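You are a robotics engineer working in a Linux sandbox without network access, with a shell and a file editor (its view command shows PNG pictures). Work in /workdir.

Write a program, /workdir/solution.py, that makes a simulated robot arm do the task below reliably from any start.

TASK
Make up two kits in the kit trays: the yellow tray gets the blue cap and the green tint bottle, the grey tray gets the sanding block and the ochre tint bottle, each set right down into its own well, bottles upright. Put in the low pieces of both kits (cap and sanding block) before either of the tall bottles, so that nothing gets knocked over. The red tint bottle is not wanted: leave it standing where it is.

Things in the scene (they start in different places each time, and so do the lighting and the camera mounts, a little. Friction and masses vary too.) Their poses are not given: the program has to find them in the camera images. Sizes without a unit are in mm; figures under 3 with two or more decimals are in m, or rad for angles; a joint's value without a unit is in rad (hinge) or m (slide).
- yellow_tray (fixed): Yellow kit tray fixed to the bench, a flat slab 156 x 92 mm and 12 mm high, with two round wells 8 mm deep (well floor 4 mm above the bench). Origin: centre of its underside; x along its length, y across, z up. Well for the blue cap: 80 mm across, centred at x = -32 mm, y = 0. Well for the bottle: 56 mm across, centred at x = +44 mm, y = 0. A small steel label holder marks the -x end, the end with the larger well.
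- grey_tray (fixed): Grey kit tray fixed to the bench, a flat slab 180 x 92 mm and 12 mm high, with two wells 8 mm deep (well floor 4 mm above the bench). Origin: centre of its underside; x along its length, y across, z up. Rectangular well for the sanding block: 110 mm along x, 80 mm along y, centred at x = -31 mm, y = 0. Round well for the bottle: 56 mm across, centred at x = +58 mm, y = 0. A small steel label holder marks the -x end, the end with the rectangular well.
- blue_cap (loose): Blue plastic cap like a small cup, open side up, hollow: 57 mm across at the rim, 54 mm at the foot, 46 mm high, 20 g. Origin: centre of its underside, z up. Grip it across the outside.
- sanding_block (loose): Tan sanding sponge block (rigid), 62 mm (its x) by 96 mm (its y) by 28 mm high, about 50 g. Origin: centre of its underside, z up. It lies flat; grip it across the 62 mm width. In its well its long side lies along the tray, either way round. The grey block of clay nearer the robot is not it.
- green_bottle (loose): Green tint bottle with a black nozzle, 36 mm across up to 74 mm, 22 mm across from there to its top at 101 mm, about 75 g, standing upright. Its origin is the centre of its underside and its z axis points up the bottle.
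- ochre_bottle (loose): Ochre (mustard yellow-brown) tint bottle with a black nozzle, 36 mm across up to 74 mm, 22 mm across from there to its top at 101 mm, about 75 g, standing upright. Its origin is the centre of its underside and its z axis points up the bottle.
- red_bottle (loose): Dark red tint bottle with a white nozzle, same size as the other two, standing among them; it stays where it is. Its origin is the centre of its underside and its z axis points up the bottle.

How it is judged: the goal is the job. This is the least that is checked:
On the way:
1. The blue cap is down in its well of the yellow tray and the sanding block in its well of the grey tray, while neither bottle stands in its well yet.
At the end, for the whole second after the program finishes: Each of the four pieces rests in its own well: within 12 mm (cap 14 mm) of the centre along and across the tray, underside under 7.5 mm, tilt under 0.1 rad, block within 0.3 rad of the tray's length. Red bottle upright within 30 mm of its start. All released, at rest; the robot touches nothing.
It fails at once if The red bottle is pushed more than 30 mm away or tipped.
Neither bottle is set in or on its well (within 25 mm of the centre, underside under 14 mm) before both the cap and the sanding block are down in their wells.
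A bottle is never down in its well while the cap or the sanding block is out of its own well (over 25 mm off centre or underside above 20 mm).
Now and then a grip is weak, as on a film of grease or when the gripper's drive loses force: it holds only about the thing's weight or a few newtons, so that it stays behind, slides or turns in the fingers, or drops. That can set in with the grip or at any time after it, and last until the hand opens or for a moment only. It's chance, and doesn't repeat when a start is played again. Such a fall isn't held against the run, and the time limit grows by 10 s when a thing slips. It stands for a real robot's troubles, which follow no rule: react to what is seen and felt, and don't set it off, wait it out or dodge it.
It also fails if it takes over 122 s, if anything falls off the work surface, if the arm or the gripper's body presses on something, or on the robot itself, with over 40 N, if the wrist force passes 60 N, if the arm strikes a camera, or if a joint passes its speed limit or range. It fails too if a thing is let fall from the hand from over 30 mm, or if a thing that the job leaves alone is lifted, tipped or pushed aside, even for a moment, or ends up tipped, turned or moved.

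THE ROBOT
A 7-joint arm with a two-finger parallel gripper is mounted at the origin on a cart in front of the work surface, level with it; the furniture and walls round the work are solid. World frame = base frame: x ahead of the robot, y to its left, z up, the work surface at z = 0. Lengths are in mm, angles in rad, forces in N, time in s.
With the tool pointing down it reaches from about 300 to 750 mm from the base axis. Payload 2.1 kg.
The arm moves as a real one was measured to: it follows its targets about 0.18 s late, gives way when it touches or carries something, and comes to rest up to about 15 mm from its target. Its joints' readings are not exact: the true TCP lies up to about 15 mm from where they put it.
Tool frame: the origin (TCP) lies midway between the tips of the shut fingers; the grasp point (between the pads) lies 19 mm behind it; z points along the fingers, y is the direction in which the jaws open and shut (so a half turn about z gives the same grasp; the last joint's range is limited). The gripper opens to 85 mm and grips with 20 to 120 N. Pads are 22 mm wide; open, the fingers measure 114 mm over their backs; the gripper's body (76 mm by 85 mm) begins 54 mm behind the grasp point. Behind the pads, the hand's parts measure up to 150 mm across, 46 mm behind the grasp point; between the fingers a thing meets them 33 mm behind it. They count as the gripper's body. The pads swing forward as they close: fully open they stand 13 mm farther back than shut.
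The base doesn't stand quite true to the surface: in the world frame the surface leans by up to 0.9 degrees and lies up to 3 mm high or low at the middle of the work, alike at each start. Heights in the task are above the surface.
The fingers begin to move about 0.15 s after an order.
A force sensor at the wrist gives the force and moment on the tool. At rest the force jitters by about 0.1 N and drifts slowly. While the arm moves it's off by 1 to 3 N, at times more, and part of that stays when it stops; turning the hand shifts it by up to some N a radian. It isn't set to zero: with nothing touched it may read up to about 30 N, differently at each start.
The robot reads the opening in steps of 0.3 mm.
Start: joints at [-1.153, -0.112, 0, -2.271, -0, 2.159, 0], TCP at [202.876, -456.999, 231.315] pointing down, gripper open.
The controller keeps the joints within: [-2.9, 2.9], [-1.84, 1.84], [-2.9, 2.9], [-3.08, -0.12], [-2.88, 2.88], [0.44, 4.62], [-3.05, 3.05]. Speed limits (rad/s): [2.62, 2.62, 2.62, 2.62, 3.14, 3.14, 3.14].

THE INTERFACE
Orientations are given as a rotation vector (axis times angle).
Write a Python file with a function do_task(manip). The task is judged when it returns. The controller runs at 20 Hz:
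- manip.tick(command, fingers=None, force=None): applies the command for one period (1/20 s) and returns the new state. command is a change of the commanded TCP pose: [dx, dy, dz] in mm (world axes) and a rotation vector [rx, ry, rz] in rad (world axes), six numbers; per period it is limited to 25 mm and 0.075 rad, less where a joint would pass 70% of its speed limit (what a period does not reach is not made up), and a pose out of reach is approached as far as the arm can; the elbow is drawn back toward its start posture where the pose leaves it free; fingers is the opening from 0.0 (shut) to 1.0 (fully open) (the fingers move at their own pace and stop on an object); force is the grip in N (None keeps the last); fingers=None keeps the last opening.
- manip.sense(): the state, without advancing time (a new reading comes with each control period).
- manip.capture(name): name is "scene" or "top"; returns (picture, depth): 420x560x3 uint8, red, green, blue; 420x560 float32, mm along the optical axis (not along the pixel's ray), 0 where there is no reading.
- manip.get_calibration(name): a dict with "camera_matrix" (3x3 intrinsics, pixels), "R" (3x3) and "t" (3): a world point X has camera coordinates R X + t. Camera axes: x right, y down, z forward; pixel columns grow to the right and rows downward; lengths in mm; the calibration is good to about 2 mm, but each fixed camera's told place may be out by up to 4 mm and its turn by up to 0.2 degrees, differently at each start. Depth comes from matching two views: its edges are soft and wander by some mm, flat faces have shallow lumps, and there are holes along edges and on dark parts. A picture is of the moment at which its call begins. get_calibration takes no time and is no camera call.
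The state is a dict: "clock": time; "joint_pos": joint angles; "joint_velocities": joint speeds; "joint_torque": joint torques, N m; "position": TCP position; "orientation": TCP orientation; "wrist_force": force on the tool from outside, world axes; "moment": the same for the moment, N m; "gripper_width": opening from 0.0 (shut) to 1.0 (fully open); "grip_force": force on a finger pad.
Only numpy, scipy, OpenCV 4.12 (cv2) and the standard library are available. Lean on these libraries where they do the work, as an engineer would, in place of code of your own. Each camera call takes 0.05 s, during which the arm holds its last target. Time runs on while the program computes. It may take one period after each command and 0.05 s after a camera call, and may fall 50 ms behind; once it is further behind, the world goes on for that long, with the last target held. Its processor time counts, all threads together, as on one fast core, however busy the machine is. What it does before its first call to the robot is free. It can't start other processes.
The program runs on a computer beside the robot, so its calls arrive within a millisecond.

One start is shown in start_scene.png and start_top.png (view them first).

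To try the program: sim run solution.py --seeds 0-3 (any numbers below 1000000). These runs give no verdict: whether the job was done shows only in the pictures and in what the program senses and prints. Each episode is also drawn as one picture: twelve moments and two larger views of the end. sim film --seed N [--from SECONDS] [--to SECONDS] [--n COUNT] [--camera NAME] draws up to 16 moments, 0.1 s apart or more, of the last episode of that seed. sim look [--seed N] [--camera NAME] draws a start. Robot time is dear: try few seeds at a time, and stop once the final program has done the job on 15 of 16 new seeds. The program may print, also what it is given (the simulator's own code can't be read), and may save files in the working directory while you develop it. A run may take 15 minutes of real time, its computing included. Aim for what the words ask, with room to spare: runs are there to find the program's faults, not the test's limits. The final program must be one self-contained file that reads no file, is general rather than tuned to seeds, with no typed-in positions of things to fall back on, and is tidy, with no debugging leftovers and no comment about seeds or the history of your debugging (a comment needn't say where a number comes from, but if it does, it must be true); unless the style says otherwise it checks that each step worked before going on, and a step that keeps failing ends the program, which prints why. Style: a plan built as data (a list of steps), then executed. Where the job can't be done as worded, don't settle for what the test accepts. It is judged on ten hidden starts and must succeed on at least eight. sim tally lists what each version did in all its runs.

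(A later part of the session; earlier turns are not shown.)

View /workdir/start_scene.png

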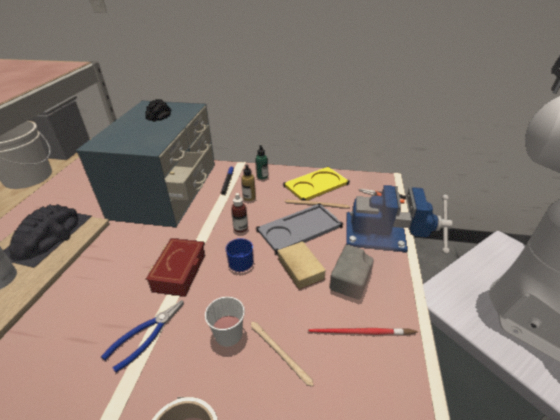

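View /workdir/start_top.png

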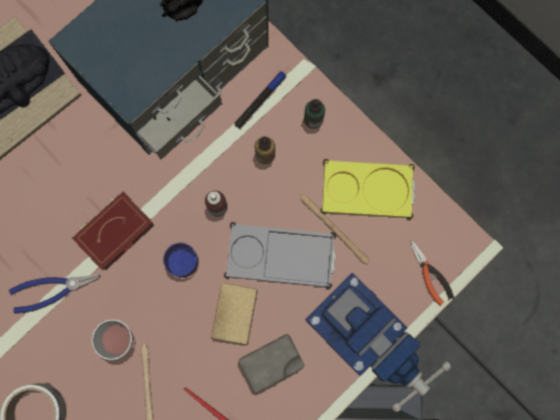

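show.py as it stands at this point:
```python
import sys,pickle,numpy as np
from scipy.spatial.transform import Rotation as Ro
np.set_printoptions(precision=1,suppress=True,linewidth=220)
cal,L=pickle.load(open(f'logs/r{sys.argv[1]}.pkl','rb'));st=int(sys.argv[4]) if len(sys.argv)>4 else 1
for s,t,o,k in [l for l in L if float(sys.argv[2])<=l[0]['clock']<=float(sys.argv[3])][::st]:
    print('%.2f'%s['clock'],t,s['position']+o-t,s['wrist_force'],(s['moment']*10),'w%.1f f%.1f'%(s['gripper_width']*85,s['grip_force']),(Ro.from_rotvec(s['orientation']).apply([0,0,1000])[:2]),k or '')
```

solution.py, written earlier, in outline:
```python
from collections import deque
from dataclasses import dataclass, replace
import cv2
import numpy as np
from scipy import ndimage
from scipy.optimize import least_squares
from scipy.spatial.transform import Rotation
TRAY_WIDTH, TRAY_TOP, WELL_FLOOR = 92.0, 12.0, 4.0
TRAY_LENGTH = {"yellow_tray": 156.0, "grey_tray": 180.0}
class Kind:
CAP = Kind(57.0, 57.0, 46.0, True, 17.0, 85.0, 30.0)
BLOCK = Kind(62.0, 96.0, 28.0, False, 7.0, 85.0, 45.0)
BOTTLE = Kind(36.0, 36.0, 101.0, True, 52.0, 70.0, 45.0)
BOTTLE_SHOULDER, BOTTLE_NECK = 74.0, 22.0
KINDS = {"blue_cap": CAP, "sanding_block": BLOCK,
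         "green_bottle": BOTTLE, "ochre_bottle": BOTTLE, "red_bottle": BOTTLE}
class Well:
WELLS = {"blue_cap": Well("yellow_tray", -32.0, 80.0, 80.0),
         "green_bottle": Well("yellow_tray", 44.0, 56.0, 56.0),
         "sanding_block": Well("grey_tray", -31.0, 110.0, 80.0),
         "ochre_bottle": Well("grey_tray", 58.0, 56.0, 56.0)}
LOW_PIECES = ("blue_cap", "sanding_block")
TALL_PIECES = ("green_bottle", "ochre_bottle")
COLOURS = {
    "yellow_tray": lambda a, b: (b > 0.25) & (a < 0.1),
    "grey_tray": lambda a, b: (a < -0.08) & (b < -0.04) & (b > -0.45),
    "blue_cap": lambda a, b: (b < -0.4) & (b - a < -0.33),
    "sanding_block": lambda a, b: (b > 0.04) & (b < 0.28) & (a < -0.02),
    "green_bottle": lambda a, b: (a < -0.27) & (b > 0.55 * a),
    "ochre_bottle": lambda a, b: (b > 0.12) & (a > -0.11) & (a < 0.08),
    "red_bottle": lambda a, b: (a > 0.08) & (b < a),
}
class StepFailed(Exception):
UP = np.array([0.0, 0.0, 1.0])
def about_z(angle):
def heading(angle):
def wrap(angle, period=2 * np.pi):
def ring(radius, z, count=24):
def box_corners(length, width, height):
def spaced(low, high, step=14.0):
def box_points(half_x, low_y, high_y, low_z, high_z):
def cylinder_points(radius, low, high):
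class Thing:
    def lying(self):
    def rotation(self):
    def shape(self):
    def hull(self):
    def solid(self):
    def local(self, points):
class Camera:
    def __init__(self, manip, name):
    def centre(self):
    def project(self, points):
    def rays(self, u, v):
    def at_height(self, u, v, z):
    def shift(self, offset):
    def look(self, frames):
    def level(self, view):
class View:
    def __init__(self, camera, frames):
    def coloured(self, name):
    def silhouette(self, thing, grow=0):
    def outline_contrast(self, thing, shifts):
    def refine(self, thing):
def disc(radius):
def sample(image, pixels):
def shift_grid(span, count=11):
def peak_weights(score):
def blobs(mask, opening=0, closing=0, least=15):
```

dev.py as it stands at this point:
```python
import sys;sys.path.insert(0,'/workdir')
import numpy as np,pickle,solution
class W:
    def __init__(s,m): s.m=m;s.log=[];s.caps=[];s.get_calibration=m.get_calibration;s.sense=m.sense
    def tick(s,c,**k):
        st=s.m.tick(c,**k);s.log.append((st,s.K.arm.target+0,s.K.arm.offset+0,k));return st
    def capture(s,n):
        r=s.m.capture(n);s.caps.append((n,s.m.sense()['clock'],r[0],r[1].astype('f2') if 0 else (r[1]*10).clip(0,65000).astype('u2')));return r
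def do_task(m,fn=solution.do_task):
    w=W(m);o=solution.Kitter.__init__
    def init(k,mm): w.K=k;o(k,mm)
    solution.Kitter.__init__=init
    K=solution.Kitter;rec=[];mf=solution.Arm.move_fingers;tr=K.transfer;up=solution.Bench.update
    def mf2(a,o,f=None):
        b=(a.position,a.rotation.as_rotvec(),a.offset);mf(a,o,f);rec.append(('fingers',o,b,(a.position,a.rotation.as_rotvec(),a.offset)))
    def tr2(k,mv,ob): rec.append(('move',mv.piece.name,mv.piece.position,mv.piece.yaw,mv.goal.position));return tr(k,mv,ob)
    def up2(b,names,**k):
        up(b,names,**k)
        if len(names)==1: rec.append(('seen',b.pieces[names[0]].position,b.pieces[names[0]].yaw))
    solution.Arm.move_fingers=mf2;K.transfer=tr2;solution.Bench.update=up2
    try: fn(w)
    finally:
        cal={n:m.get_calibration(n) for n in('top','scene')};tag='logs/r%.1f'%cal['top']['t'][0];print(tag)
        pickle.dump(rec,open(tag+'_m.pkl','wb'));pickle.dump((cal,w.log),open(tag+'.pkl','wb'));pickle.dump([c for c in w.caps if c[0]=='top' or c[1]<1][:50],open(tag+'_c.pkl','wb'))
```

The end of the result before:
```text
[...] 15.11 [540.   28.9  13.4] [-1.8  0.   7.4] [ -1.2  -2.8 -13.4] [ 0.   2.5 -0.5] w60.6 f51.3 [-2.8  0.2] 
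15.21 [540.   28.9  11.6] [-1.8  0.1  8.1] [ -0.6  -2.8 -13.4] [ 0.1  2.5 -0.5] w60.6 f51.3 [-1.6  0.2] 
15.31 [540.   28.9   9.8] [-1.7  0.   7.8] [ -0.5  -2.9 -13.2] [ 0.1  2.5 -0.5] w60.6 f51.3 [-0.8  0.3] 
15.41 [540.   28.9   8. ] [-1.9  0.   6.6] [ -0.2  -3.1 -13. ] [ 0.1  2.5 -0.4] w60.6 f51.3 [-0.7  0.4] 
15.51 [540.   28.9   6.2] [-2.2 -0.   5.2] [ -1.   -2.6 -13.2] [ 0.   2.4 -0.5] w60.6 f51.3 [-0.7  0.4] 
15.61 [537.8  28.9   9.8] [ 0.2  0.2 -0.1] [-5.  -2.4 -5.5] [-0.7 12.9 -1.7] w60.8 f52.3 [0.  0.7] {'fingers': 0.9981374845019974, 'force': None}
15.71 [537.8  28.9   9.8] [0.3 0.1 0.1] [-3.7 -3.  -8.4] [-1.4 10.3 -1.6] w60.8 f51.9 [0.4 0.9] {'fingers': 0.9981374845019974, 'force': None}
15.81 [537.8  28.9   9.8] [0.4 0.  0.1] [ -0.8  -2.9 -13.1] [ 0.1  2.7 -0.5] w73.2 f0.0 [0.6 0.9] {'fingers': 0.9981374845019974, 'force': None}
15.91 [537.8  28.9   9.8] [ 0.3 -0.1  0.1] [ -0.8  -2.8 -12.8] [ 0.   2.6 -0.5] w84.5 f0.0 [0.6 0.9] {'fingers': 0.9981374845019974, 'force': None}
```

```bash
cd /workdir; python3 - <<'E'
s=open('dev.py').read()
s=s.replace("""pickle.dump([c for c in w.caps if c[0]=='top' or c[1]<1][:50],open(tag+'_c.pkl','wb'))""","""pickle.dump(w.caps[:48],open(tag+'_c.pkl','wb'));pickle.dump(w.caps[48:96],open(tag+'_c2.pkl','wb'))""")
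s=s.replace("        st=s.m.tick(c,**k);","""        if s.drop is not None:
            s.drop-=1
            if s.drop==0: k=dict(k,fingers=(s.K.arm.opening+4)/85);print('TEST DROP',s.m.sense()['clock'],s.K.arm.position.round())
            if s.drop==-4: k=dict(k,fingers=0.0);s.drop=None
        st=s.m.tick(c,**k);""").replace("s.log=[];","s.log=[];s.drop=None;")
s=s.replace("fn=solution.do_task)","fn=solution.do_task,drops={})").replace("    try: fn(w)","""    ca=K.carry;drops=dict(drops)
    def ca2(k,mv,*a):
        w.drop=drops.pop(mv.piece.name,None);return ca(k,mv,*a)
    K.carry=ca2
    try: fn(w)""")
open('dev.py','w').write(s)
E
cat > drop1.py <<'E'
import sys;sys.path.insert(0,'/workdir')
import dev
def do_task(m): dev.do_task(m,drops={'green_bottle':24,'blue_cap':34})
E
sim run drop1.py --seeds 6-7 | grep -v -e 'grip err' -e gripped  -e confirm
```

```text
seed 6: ran (56.41 s, 1.06 s of it while the program computed)
  peaks (forces smoothed over 0.04 s; joint_speed as a share of its limit): {'wrist_N': 10.98, 'joint_speed': 0.44}
  printed:
    align [-1.   2.6 -2. ] 5.3333
    carry z 36.0 aside 0.0
    align [-0.2  6.3 -6. ] 13.2833
    set down True [-2.2 -0.3 -4.6] [0.003 0.    0.   ] 15.7333
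    seated? sanding_block [-5.4  5.4  0. ] -0.006 0.0
    20.0 s, done: seat sanding_block
    align [-2.   2.6 -4.5] 23.5333
    carry z 36.0 aside 0.0
    TEST DROP 27.6833 [426. 287.  53.]
    28.1 s, blue_cap: it slipped in the fingers
    seated? blue_cap [36.6 36.1  1.8] -1.532 0.0
    align [-1.8  3.1 -4. ] 34.4167
    carry z 30.0 aside 0.0
    align [-1.5  3.1 -4. ] 38.5167
    set down True [ 0.9  0.5 -6.5] [-0.003  0.002  0.   ] 39.9667
    seated? blue_cap [ 0.6 -1.8  0. ] -1.532 0.0
    43.6 s, done: seat blue_cap
    seated? blue_cap [ 0.6 -1.8  0. ] -1.532 0.0
    seated? sanding_block [-5.4  5.4  0. ] -0.007 0.0
    align [-0.7  7.2 -7.4] 46.6667
    carry z 76.0 aside 21.0
    TEST DROP 51.2667 [677. 163. 120.]
    51.7 s, green_bottle: it slipped in the fingers
    Stopped: cannot find the green_bottle
    logs/r209.7
seed 7: ran (106.03 s, 1.78 s of it while the program computed)
  peaks (forces smoothed over 0.04 s; joint_speed as a share of its limit): {'wrist_N': 7.74, 'joint_speed': 0.67}
  printed:
    align [-4.7  0.8 -2. ] 5.1417
    carry z 36.0 aside 0.0
    TEST DROP 9.1917 [369. 251.  52.]
    9.6 s, blue_cap: it slipped in the fingers
    seated? blue_cap [203.8 150.1   0.6] 1.493 0.0
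    align [-4.1  2.5 -3.4] 15.775
    carry z 31.0 aside 0.0
    align [-4.   4.2 -5. ] 21.925
    set down True [-2.6  0.1 -8.1] [ 0.005  0.    -0.001] 24.525
    seated? blue_cap [-0.2 -0.5  0. ] 1.493 0.0
    28.0 s, done: seat blue_cap
    align [-5.1  2.3 -3.4] 31.5667
    carry z 36.0 aside 0.0
    align [-4.5  1.4 -3.5] 38.0167
    set down True [ 0.1  0.1 -1.7] [0.002 0.    0.005] 39.3167
    seated? sanding_block [2.6 1.6 0. ] -0.0 0.0
    43.5 s, done: seat sanding_block
    seated? blue_cap [-0.2 -0.5  0. ] 1.493 0.0
    seated? sanding_block [2.6 1.6 0. ] -0.0 0.0
    align [-3.4  6.3 -7.4] 46.2083
    carry z 56.0 aside 43.0
    align [-4.5  1.4 -4.4] 54.8583
    set down True [-0.3 -0.1  1.1] [ 0.002  0.002 -0.001] 56.6083
    seated? ochre_bottle [ 0.8 -1.8  0. ] -1.506 0.0
    60.3 s, done: seat ochre_bottle
    align [-4.2  4.7 -6.9] 62.975
    carry z 36.0 aside 0.0
    TEST DROP 67.475 [583. 210.  84.]
    67.9 s, green_bottle: it slipped in the fingers
    seated? green_bottle [55.3  3.1 25.6] -0.054 1.5707963267948966
    carry z 69.0 aside 0.0
    set down True [1.6 0.6 1.7] [ 0.087  0.094 -0.058] 84.075
    seated? green_bottle [ 73.5 -27.2  -4. ] 1.493 0.0
    align [-4.1  2.9 -6.2] 91.1333
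    carry z 36.0 aside 0.0
    align [-4.6  3.2 -4.7] 98.2833
    set down True [ 0.9  0.2 -1.5] [-0.07  -0.009 -0.113] 100.7833
    seated? green_bottle [-0.6 -0.3  0. ] 1.493 0.0
    104.4 s, done: seat green_bottle
    seated? blue_cap [-0.2 -0.5  0. ] 1.493 0.0
    seated? sanding_block [2.6 1.6 0. ] -0.0 0.0
    seated? green_bottle [-0.6 -0.4  0. ] 1.493 0.0
    seated? ochre_bottle [ 0.8 -1.7  0. ] -1.506 0.0
    logs/r214.9
seed 6 drawn, picture: /workdir/pics/film_39_6.png
seed 7 drawn, picture: /workdir/pics/film_39_7.png
2 run
```

```bash
cd /workdir; sim film --seed 6 --from 51.1 --to 53.4 --n 12; sim film --seed 7 --from 67.3 --to 88 --n 16; python3 show.py 214.9 72 104 8
```

```text
picture: /workdir/pics/part_0_6.png
picture: /workdir/pics/part_1_7.png
72.03 [430.4 -58.1 194.4] [ 1.4 -2.1  5. ] [ 2.  -8.6  1.2] [-2.1 -0.3 -1. ] w70.1 f0.0 [-10.1  10.8] 
72.42 [439.   -3.9 166.9] [-10.8 -27.3  18.4] [ 2.8 -9.   1.5] [-2.5 -0.8 -1.1] w70.1 f0.0 [-43.1  63.4] 
72.83 [471.3  61.8 127.6] [-27.4 -35.4  21.4] [ 2.4 -8.1  0.6] [-4.8 -1.8 -1.1] w70.1 f0.0 [-104.3  226.6] 
73.22 [517.8 107.3  93.9] [-31.1 -26.8  20.1] [ 2.3 -8.1  0.7] [-7.3 -2.3 -0.8] w70.1 f0.0 [-112.7  406.4] 
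73.62 [541.6 123.   80.2] [-13.4  -8.5   5.2] [ 2.6 -8.8  0.4] [-9.  -2.1 -1.1] w70.1 f0.0 [-58.3 506.1] 
74.03 [541.6 123.   61.6] [-2.  -2.  11.1] [ 3.  -8.5  1.2] [-9.1 -1.5 -0.8] w70.1 f0.0 [-33.6 521.3] 
74.42 [541.6 123.   60.8] [0.7 0.3 1.8] [ 2.6 -8.9  0.6] [-9.1 -1.4 -0.8] w70.1 f0.0 [-23.1 526.4] 
74.83 [541.6 123.   39.1] [ 2.5  0.2 14.1] [ 2.8 -9.   1.3] [-9.4 -1.2 -0.9] w70.1 f0.0 [-12.  533.3] 
75.22 [541.6 123.   22. ] [-1.8  0.3  8. ] [ 2.6 -8.9  1. ] [-9.5 -1.3 -0.8] w70.1 f0.0 [-18.9 532.9] 
75.62 [541.6 123.   22. ] [-0.8  0.5  2.6] [ 2.3 -8.8  0.9] [-9.4 -1.3 -0.8] w70.1 f0.0 [-19.4 538.8] 
76.03 [541.6 123.   22. ] [ 0.3  0.3 -0.5] [ 2.5 -8.5  0.9] [-9.5 -1.3 -0.9] w70.1 f0.0 [-17.9 544.2] 
76.42 [541.6 123.   22. ] [1.3 1.  0.6] [  0.8 -10.8   4.8] [-7.6  3.   1.7] w34.6 f28.1 [-14.3 548.5] {'fingers': 0.0, 'force': 45.0}
76.83 [541.6 123.   32.7] [ 2.   1.2 -9.4] [ 2.4 -8.7  0.1] [-10.8  -1.2  -0.8] w34.1 f44.7 [-11.8 552.4] 
77.22 [541.6 123.   71.4] [  7.3  -0.1 -30.2] [ 2.6 -8.5 -0.3] [-11.   -1.2  -0.9] w34.1 f44.7 [ -2.  551.6] 
77.62 [541.6 123.   90.7] [11.1  1.4 -7.3] [ 2.8 -8.4  0.1] [-10.4  -1.   -1.1] w34.1 f44.6 [  5.7 557.3] 
78.03 [544.4 127.7  90.7] [ 1.2 -4.3 -4.2] [ 2.5 -9.   0.4] [-10.9  -1.   -0.8] w34.1 f44.6 [ -0.7 535.2] 
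78.42 [550.7 137.9  90.7] [-1.6 -3.3 -0.3] [ 2.2 -9.5  0.4] [-8.5 -0.3 -1.2] w34.1 f44.6 [ 58.2 413.4] 
78.83 [559.  151.5  90.7] [-5.2 -6.8 -1.2] [ 2.4 -8.7  0.7] [-5.3  2.1 -1.4] w34.1 f44.6 [192.2 238.2] 
79.22 [567.8 165.9  90.7] [ -6.1 -16.1  -0.6] [ 2.1 -8.1 -0.1] [-2.1  5.1 -1.8] w34.1 f44.6 [384.1  66. ] 
79.62 [575.7 178.8  90.7] [-18.7 -21.2  -1.3] [ 2.1 -8.   0.3] [-0.1  7.4 -1.6] w34.1 f44.6 [505.    6.7] 
80.03 [581.2 187.9  90.7] [-18.1  -8.7  -7.3] [ 2.1 -8.2  0. ] [ 0.2  9.9 -1.8] w34.1 f44.6 [645.9  -7.2] 
80.42 [583.  190.8  89.6] [-4.8 -6.6  1.1] [ 2.5 -7.8 -0.1] [-0.1 11.4 -2.4] w34.1 f44.6 [746.4  -9.7] 
80.83 [583.  190.8  72.2] [-5.9 -3.4  6.6] [ 2.4 -8.1 -0.2] [ 0.2 11.9 -1.9] w34.1 f44.6 [758.4  -6.4] 
81.22 [583.  190.8  58.2] [-6.9 -7.1  4.6] [ 2.4 -8.2  0. ] [-0.  11.9 -2.2] w34.1 f44.6 [760.9  -3.4] 
81.62 [583.  190.8  56.2] [-2.8 -3.9 -2.4] [ 2.1 -8.  -0.5] [-0.  12.  -2.2] w34.1 f44.6 [766.1   5.2] 
82.03 [583.  190.8  56.2] [ 0.1  0.3 -0.1] [ 2.  -8.4 -0. ] [-0.2 11.8 -2.1] w34.1 f44.6 [769.8  16.3] 
82.42 [583.  190.8  56.2] [-0.3 -0.5 -0.3] [ 2.  -8.5 -0.2] [-0.3 12.1 -2.2] w34.1 f44.6 [772.7  20.5] 
82.83 [583.  190.8  55.4] [-0.1  0.9  0.8] [ 2.  -8.5 -0.1] [-0.3 12.  -2.2] w34.1 f44.6 [776.4  20.1] 
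83.22 [583.  190.8  48.2] [-0.7 -0.1  4.6] [ 1.8 -8.6  0.1] [-0.2 12.1 -2.3] w34.1 f44.6 [779.   19.5] 
83.62 [583.  190.8  41. ] [-1.1  0.9  6.9] [ 2.1 -8.6  0. ] [-0.3 12.  -2.2] w34.1 f44.6 [779.1  21.5] 
84.03 [583.  190.8  33.8] [ 1.1  0.4 10.2] [ 1.4 -8.8  3.6] [-0.5  5.9 -2.5] w34.1 f44.9 [783.   23.3] 
84.42 [584.6 191.4  43.9] [ 5.7 -3.1 -2.4] [ 3.  -8.5  1.4] [-0.2  9.5 -2.2] w58.0 f0.0 [746.8  12.2] {'fingers': 0.6833248381319741, 'force': None}
84.83 [574.6 187.9  58.6] [ 18.3  -2.2 -15.9] [ 2.8 -9.2 -0. ] [-0.6  9.4 -2.5] w58.0 f0.0 [700.5   6.8] 
85.22 [558.  187.6  78. ] [19.4  7.5 -6.9] [ 1.9 -8.3  1.1] [-0.3  9.1 -2. ] w58.0 f0.0 [697.9  21.8] 
85.62 [558.  187.6 115. ] [ 13.2   1.2 -15.4] [ 2.4 -8.7  1.4] [-0.3  9.  -2.3] w58.0 f0.0 [702.3   5. ] 
86.03 [558.  187.6 136.3] [ 7.5  0.4 -9.3] [ 2.3 -9.2  1.2] [-0.5  8.9 -2.3] w58.0 f0.0 [700.7   3.3] 
86.42 [558.  187.6 189.8] [ -0.5 -10.3 -30.3] [ 1.8 -8.9  0.3] [-0.1  9.5 -2.4] w58.0 f0.0 [703.4 -25.9] 
86.83 [548.5 168.5 200. ] [ 1.8 19.2 -7.8] [ 1.3 -7.7  0.7] [ 0.1  9.  -1.5] w71.0 f0.0 [675.4  19.5] 
87.22 [494.   58.8 200. ] [33.1 60.1 -4.5] [ 3.3 -8.   1.2] [-0.7  6.  -1.6] w85.1 f0.0 [486.1  16. ] 
87.62 [439.5 -50.9 200. ] [17.6 49.5 -0.9] [ 2.8 -8.   1.1] [-0.8  1.8 -1.3] w85.1 f0.0 [135.7 -68.5] 
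88.38 [430.5 -69.2 199.7] [ 0.2 10.   2.5] [ 2.4 -8.3  1.1] [-0.3 -0.8 -0.9] w85.1 f0.0 [ -49.5 -107.6] 
88.78 [460.1 -14.6 181.6] [-21.8 -27.5  12.9] [ 1.8 -9.2  1.1] [-1.2 -0.5 -0.9] w70.1 f0.0 [ -58.5 -118.9] 
89.18 [513.5  83.8 149.1] [-32.8 -47.2  10. ] [ 1.7 -8.9  0.3] [ 0.2 -0.4 -0.5] w70.1 f0.0 [ -37.8 -186.7] 
89.58 [559.  167.6 121.3] [-24.9 -29.3  10.1] [ 1.6 -7.8  1.6] [ 0.4  0.3 -0.1] w70.1 f0.0 [  23.7 -150.3] 
89.98 [569.3 186.6 115. ] [-7.4 -3.9  4.9] [ 1.9 -7.8  0.4] [-0.1  0.7  0.2] w70.1 f0.0 [  49.7 -130.8] 
90.38 [569.3 186.6 115. ] [ 1.3 -4.7 -1.1] [ 2.2 -8.8  1. ] [-0.7  0.7  0.2] w70.1 f0.0 [  45.6 -132.7] 
90.78 [569.3 186.6 115. ] [ 2.2 -0.5 -1.5] [ 2.1 -8.8  0.7] [-0.8  0.6  0.2] w70.1 f0.0 [  42.8 -127.7] 
91.28 [569.3 186.6 115. ] [ 2.3 -0.7  2.2] [ 2.2 -8.6  0.7] [-0.9  0.7  0.2] w70.1 f0.0 [  41.5 -117. ] 
91.68 [569.3 186.6 115. ] [ 1.  -0.2 -0. ] [ 2.3 -8.7  0.8] [-1.   0.6  0.1] w70.1 f0.0 [  35.1 -112.9] 
92.08 [569.3 186.6 115. ] [0.9 0.6 0.7] [ 2.2 -8.7  0.7] [-1.1  0.6  0.1] w70.1 f0.0 [  32.6 -104.2] 
92.48 [569.3 186.6 107.5] [0.3 0.1 6.9] [ 2.4 -8.5  1.3] [-1.1  0.5  0.1] w70.1 f0.0 [ 28.2 -96.9] 
92.88 [569.3 186.6  83.5] [-3.4 -0.1 18.6] [ 2.2 -8.4  1.2] [-1.4  0.7  0.1] w70.1 f0.0 [ 26.5 -82.8] 
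93.28 [569.3 186.6  59.5] [-1.7 -0.9 14.5] [ 2.4 -8.6  0.4] [-1.2  0.5  0.1] w70.1 f0.0 [ 25.2 -79.8] 
93.68 [569.3 186.6  52. ] [-1.6 -0.2  3.8] [ 2.1 -8.4  0.8] [-1.4  0.4  0.2] w70.1 f0.0 [ 21.5 -73.2] 
94.08 [569.3 186.6  52. ] [-1.4 -0.5  0.9] [ 2.2 -8.1  0.9] [-1.4  0.5  0.1] w70.1 f0.0 [ 19.5 -66.7] 
94.48 [569.3 186.6  52. ] [-1.2 -0.2 -0.5] [ 1.9 -8.5  0.6] [-1.4  0.4  0.2] w64.2 f0.0 [ 18.7 -65.9] {'fingers': 0.0, 'force': 45.0}
94.88 [569.3 186.6  55.1] [ 0.3  0.5 -3. ] [ 1.4 -9.2  2.2] [-1.8  1.8  0.2] w34.4 f44.9 [ 21. -65.] 
95.28 [569.3 186.6  87.2] [  3.8   0.9 -24.8] [ 1.8 -8.8 -0.5] [-1.4  0.5  0.2] w35.2 f11.9 [ 27.5 -64.9] 
95.68 [559.8 152.9  88. ] [14.3 26.3 -1.3] [ 2.3 -7.8  0.4] [-0.6  0.2  0.2] w35.2 f11.9 [ 28.6 -65.1] 
96.08 [548.1 111.7  88. ] [ 9.6 16.3 -3.1] [ 2.1 -9.3 -0.7] [-1.8  0.3  0.2] w35.2 f11.9 [  6.4 -76.9] 
96.48 [548.1 111.7  75.2] [-0.8  4.3  8.5] [ 2.4 -8.6 -0.5] [-1.   0.2  0.2] w35.2 f11.9 [  7.7 -75.3] 
96.88 [548.1 111.7  70.7] [-3.  -0.2  5.9] [ 2.1 -8.7 -0.1] [-1.3  0.2  0.1] w35.2 f11.9 [  9.6 -73.2] 
97.28 [548.1 111.7  70.7] [-3.   0.3  1. ] [ 2.2 -8.4 -0.1] [-1.2  0.1  0.2] w35.2 f11.9 [  8.9 -72.1] 
97.68 [548.1 111.7  70.7] [-2.7 -0.6 -0.3] [ 2.2 -8.7  0.1] [-1.2  0.3  0.1] w35.2 f11.9 [  8.4 -71.1] 
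98.08 [548.1 111.7  70.7] [-0.1  0.1  0.2] [ 2.2 -8.4  0.2] [-1.2  0.2  0.2] w35.2 f11.9 [ 11.2 -69.5] 
98.58 [548.1 111.7  70.7] [-0.3  0.1  0.4] [ 2.1 -8.7  0.1] [-1.3  0.3  0.2] w35.2 f11.9 [  9.7 -69.6] 
98.98 [548.1 111.7  70.7] [ 0.1 -0.1 -0. ] [ 2.  -8.4 -0.2] [-1.3  0.3  0.1] w35.2 f11.9 [  9.4 -69.4] 
99.38 [548.1 111.7  70.7] [ 0.2  0.2 -0.1] [ 1.9 -8.5 -0.2] [-1.2  0.3  0.2] w35.2 f11.9 [  9.5 -68.9] 
99.78 [548.1 111.7  64.5] [-0.6 -0.3  4.1] [ 2.  -8.6 -0.2] [-1.3  0.2  0.2] w35.2 f11.9 [  6.1 -69.7] 
100.18 [548.1 111.7  57.3] [-0.3 -0.1  4.5] [ 2.2 -8.3 -0. ] [-1.2  0.1  0.2] w35.2 f11.9 [  3.1 -70.4] 
100.58 [548.1 111.7  50.1] [ 0.4 -0.2  5.8] [ 1.3 -8.5  2.1] [-1.7  1.9  0.1] w35.2 f12.0 [  3.1 -70.7] 
100.98 [549.  112.   55.2] [ 0.6 -1.1  0.1] [ 2.2 -9.6  1.5] [-1.7  0.3  0.2] w40.3 f0.0 [  6.9 -89.6] {'fingers': 0.6866386554621848, 'force': None}
101.38 [551.  115.   59.4] [ 0.7 -1.6 -7.4] [ 1.9 -9.1  0.4] [-1.2  0.4  0. ] w58.3 f0.0 [   8.9 -129.5] 
101.78 [551.  115.  107.3] [  5.6   4.4 -33.8] [ 2.  -8.5  0.2] [0.2 0.1 0. ] w58.3 f0.0 [   4.3 -165.4] 
102.18 [551.  115.  130.9] [  4.9   0.2 -14.4] [ 2.  -8.2  0.6] [-0.   0.3  0. ] w58.3 f0.0 [   8.4 -168.8] 
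102.58 [551.  115.  167.5] [  0.5  -1.2 -31.4] [ 2.  -8.5 -0.2] [ 0.   0.2 -0. ] w58.3 f0.0 [   3.4 -172. ] 
102.98 [550.4 114.1 200. ] [  0.    1.5 -10. ] [ 1.8 -7.9  2.1] [-0.2  0.2 -0. ] w58.3 f0.0 [   9.5 -173.3] 
103.38 [515.2  60.3 200. ] [29.  32.2 -3.9] [ 2.8 -6.6  0.5] [ 0.9 -0.6  0. ] w85.1 f0.0 [ -19.4 -181.6] 
103.78 [459.2 -25.3 200. ] [39.7 32.9 -0.8] [ 1.7 -8.8  0. ] [-0.4 -1.4 -0.4] w85.1 f0.0 [ -94.5 -119.6]
```

View /workdir/pics/part_0_6.png

View /workdir/pics/part_1_7.png

View /workdir/pics/film_39_6.png

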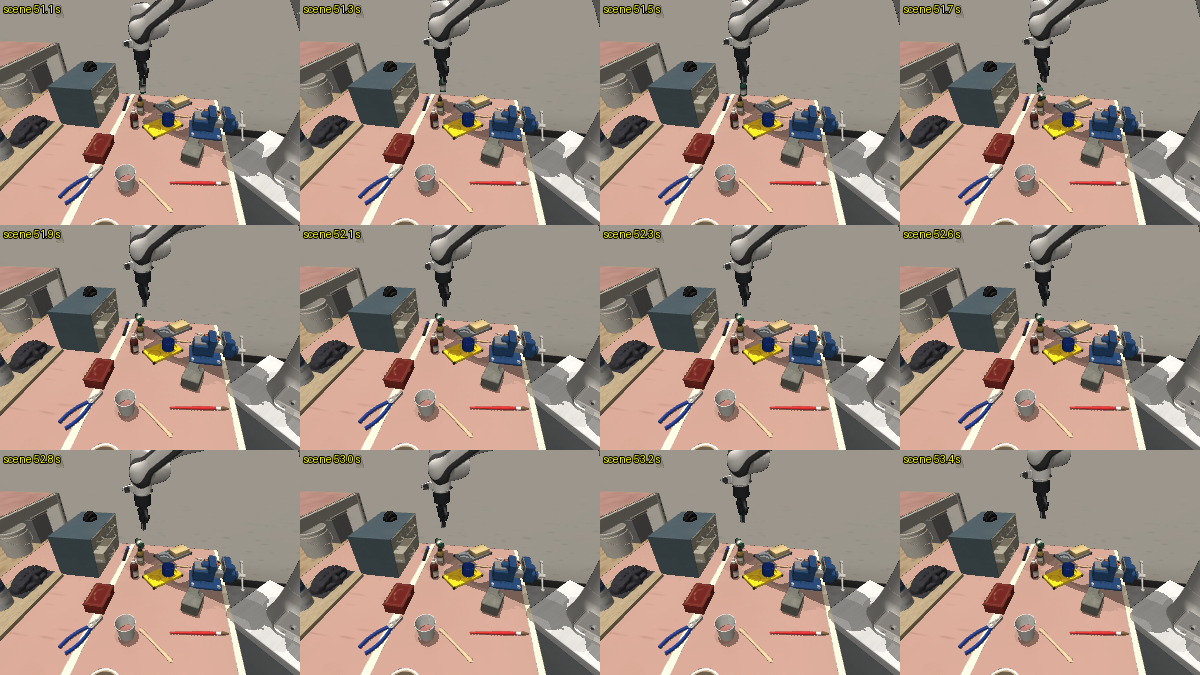

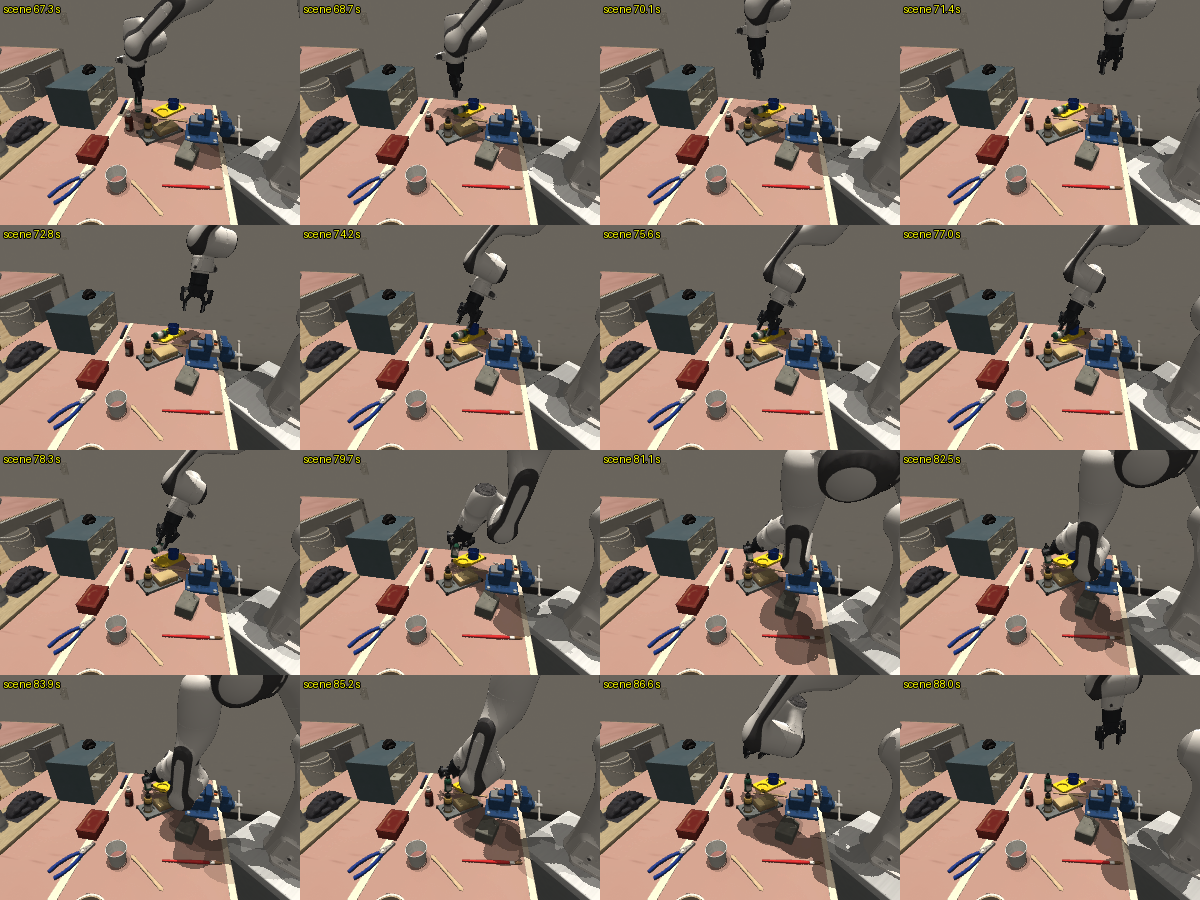

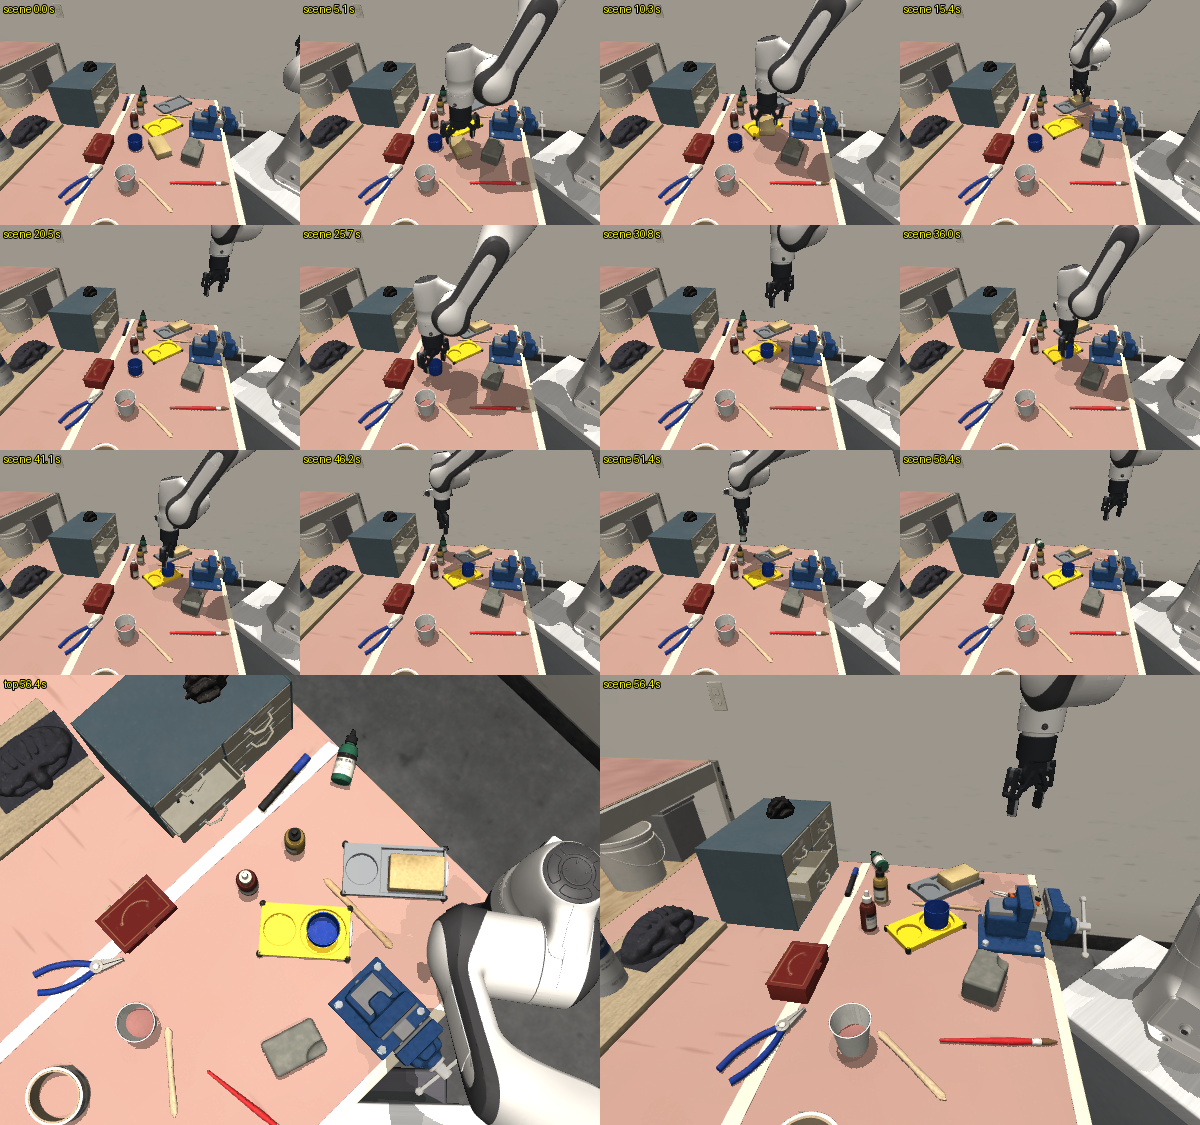

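```bash
cd /workdir; cat > t7.py <<'E'
from solution import *
import pickle,glob,sys,os
np.set_printoptions(precision=1,suppress=True,linewidth=220)
class M:
    def __init__(s,tag):
        s.cal,s.log=pickle.load(open(tag+'.pkl','rb'));s.caps=pickle.load(open(tag+'_c.pkl','rb'))+pickle.load(open(tag+'_c2.pkl','rb'));s.i=0;s.rec=pickle.load(open(tag+'_m.pkl','rb'))
    def get_calibration(s,n): return s.cal[n]
    def fr(s,i): return s.caps[i][2],s.caps[i][3].astype('f4')/10
    def capture(s,n): s.i+=1;assert s.caps[s.i-1][0]==n;return s.fr(s.i-1)
if __name__=='__main__':
  ims=[]
  for f in sorted(glob.glob('logs/*_c2.pkl')):
    m=M(f[:-7]);B=Bench(m);B.survey();r=m.rec
    for i in range(len(r)-3):
        if [x[0] for x in r[i:i+4]]!=['move','fingers','fingers','seen']: continue
        mv,g,o,s=r[i:i+4];Rg,Rr=Rotation.from_rotvec(g[3][1]),Rotation.from_rotvec(o[2][1])
        if Rr.apply(UP)[2]>-.9 or Rg.apply(UP)[2]>-.9: continue
        t=[l[0]['clock'] for l in m.log if np.allclose(l[0]['position']+l[2],o[2][0])][0]
        k=max(j for j,c in enumerate(m.caps) if c[1]<t)
        if t-m.caps[k][1]>4: continue
        st=[l[0] for l in m.log if l[0]['clock']<=m.caps[k][1]][-1];p=st['position']+o[2][2];R=Rotation.from_rotvec(st['orientation'])
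        loc=Rg.inv().apply(mv[2]-g[3][0])*[1,0,1];pred=o[2][0]+Rr.apply(loc);true=s[1]-pred
        turn=(R*Rg.inv()).as_rotvec()[2];v=View(B.scene,[m.fr(k-1),m.fr(k)]);out=[]
        for dz in (0,true[2]):
            th=Thing(mv[1],p+R.apply(loc)+dz*UP,mv[3]+turn);sh=shift_grid(8,17);e=peak_weights(v.outline_contrast(th,sh))@sh;out.append((true-e)[:2])
        print(f[6:11],mv[1][:5],'true err',true,'after outline',*out)
        S=8;im=cv2.resize(v.frames[0][0][...,::-1],None,fx=S,fy=S,interpolation=cv2.INTER_CUBIC);px=B.scene.project(th.hull()+true*[1,1,0])*S+3.5
        cv2.polylines(im,[cv2.convexHull(px).astype('i4')],True,(0,255,0));u,w=px.mean(0).astype(int);ims.append(im[w-220:w+220,u-220:u+220])
    if '209.7' in f:
        v=View(B.top,[m.fr(j) for j in (-3,-2,-1)]);h=cv2.applyColorMap(np.clip(np.nan_to_num(v.height)*4,0,255).astype('u1'),cv2.COLORMAP_TURBO)
        ims+=[cv2.resize(x[10:120,270:380],None,fx=4,fy=4) for x in (v.frames[0][0][...,::-1],h,np.dstack([B.free*255]*3).astype('u1'))]
  ims+=[ims[0]*0]*(-len(ims)%4);cv2.imwrite('pics/g.png',np.vstack([np.hstack(ims[i:i+4]) for i in range(0,min(len(ims),16),4)]))
E
python3 t7.py
```

View /workdir/pics/g.png

```text
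209.7 sandi true err [-3.3 -5.   4.5] after outline [-3.4  1.6] [ 1.9 -3.1]
209.7 blue_ true err [1.  0.2 6.5] after outline [-5.8  3.3] [ 0.1 -2.1]
214.9 blue_ true err [ 3.  -0.4  8.1] after outline [-4.8  5.7] [ 3.  -2.5]
214.9 sandi true err [-1.5  2.5  1.7] after outline [-0.4  1.1] [ 1.2 -0.2]
214.9 ochre true err [ 2.1  0.6 -1.1] after outline [6.  0.4] [5.  1.1]
214.9 green true err [-1.7  0.3  1.4] after outline [ 2.2 -1.9] [ 3.7 -3. ]
```

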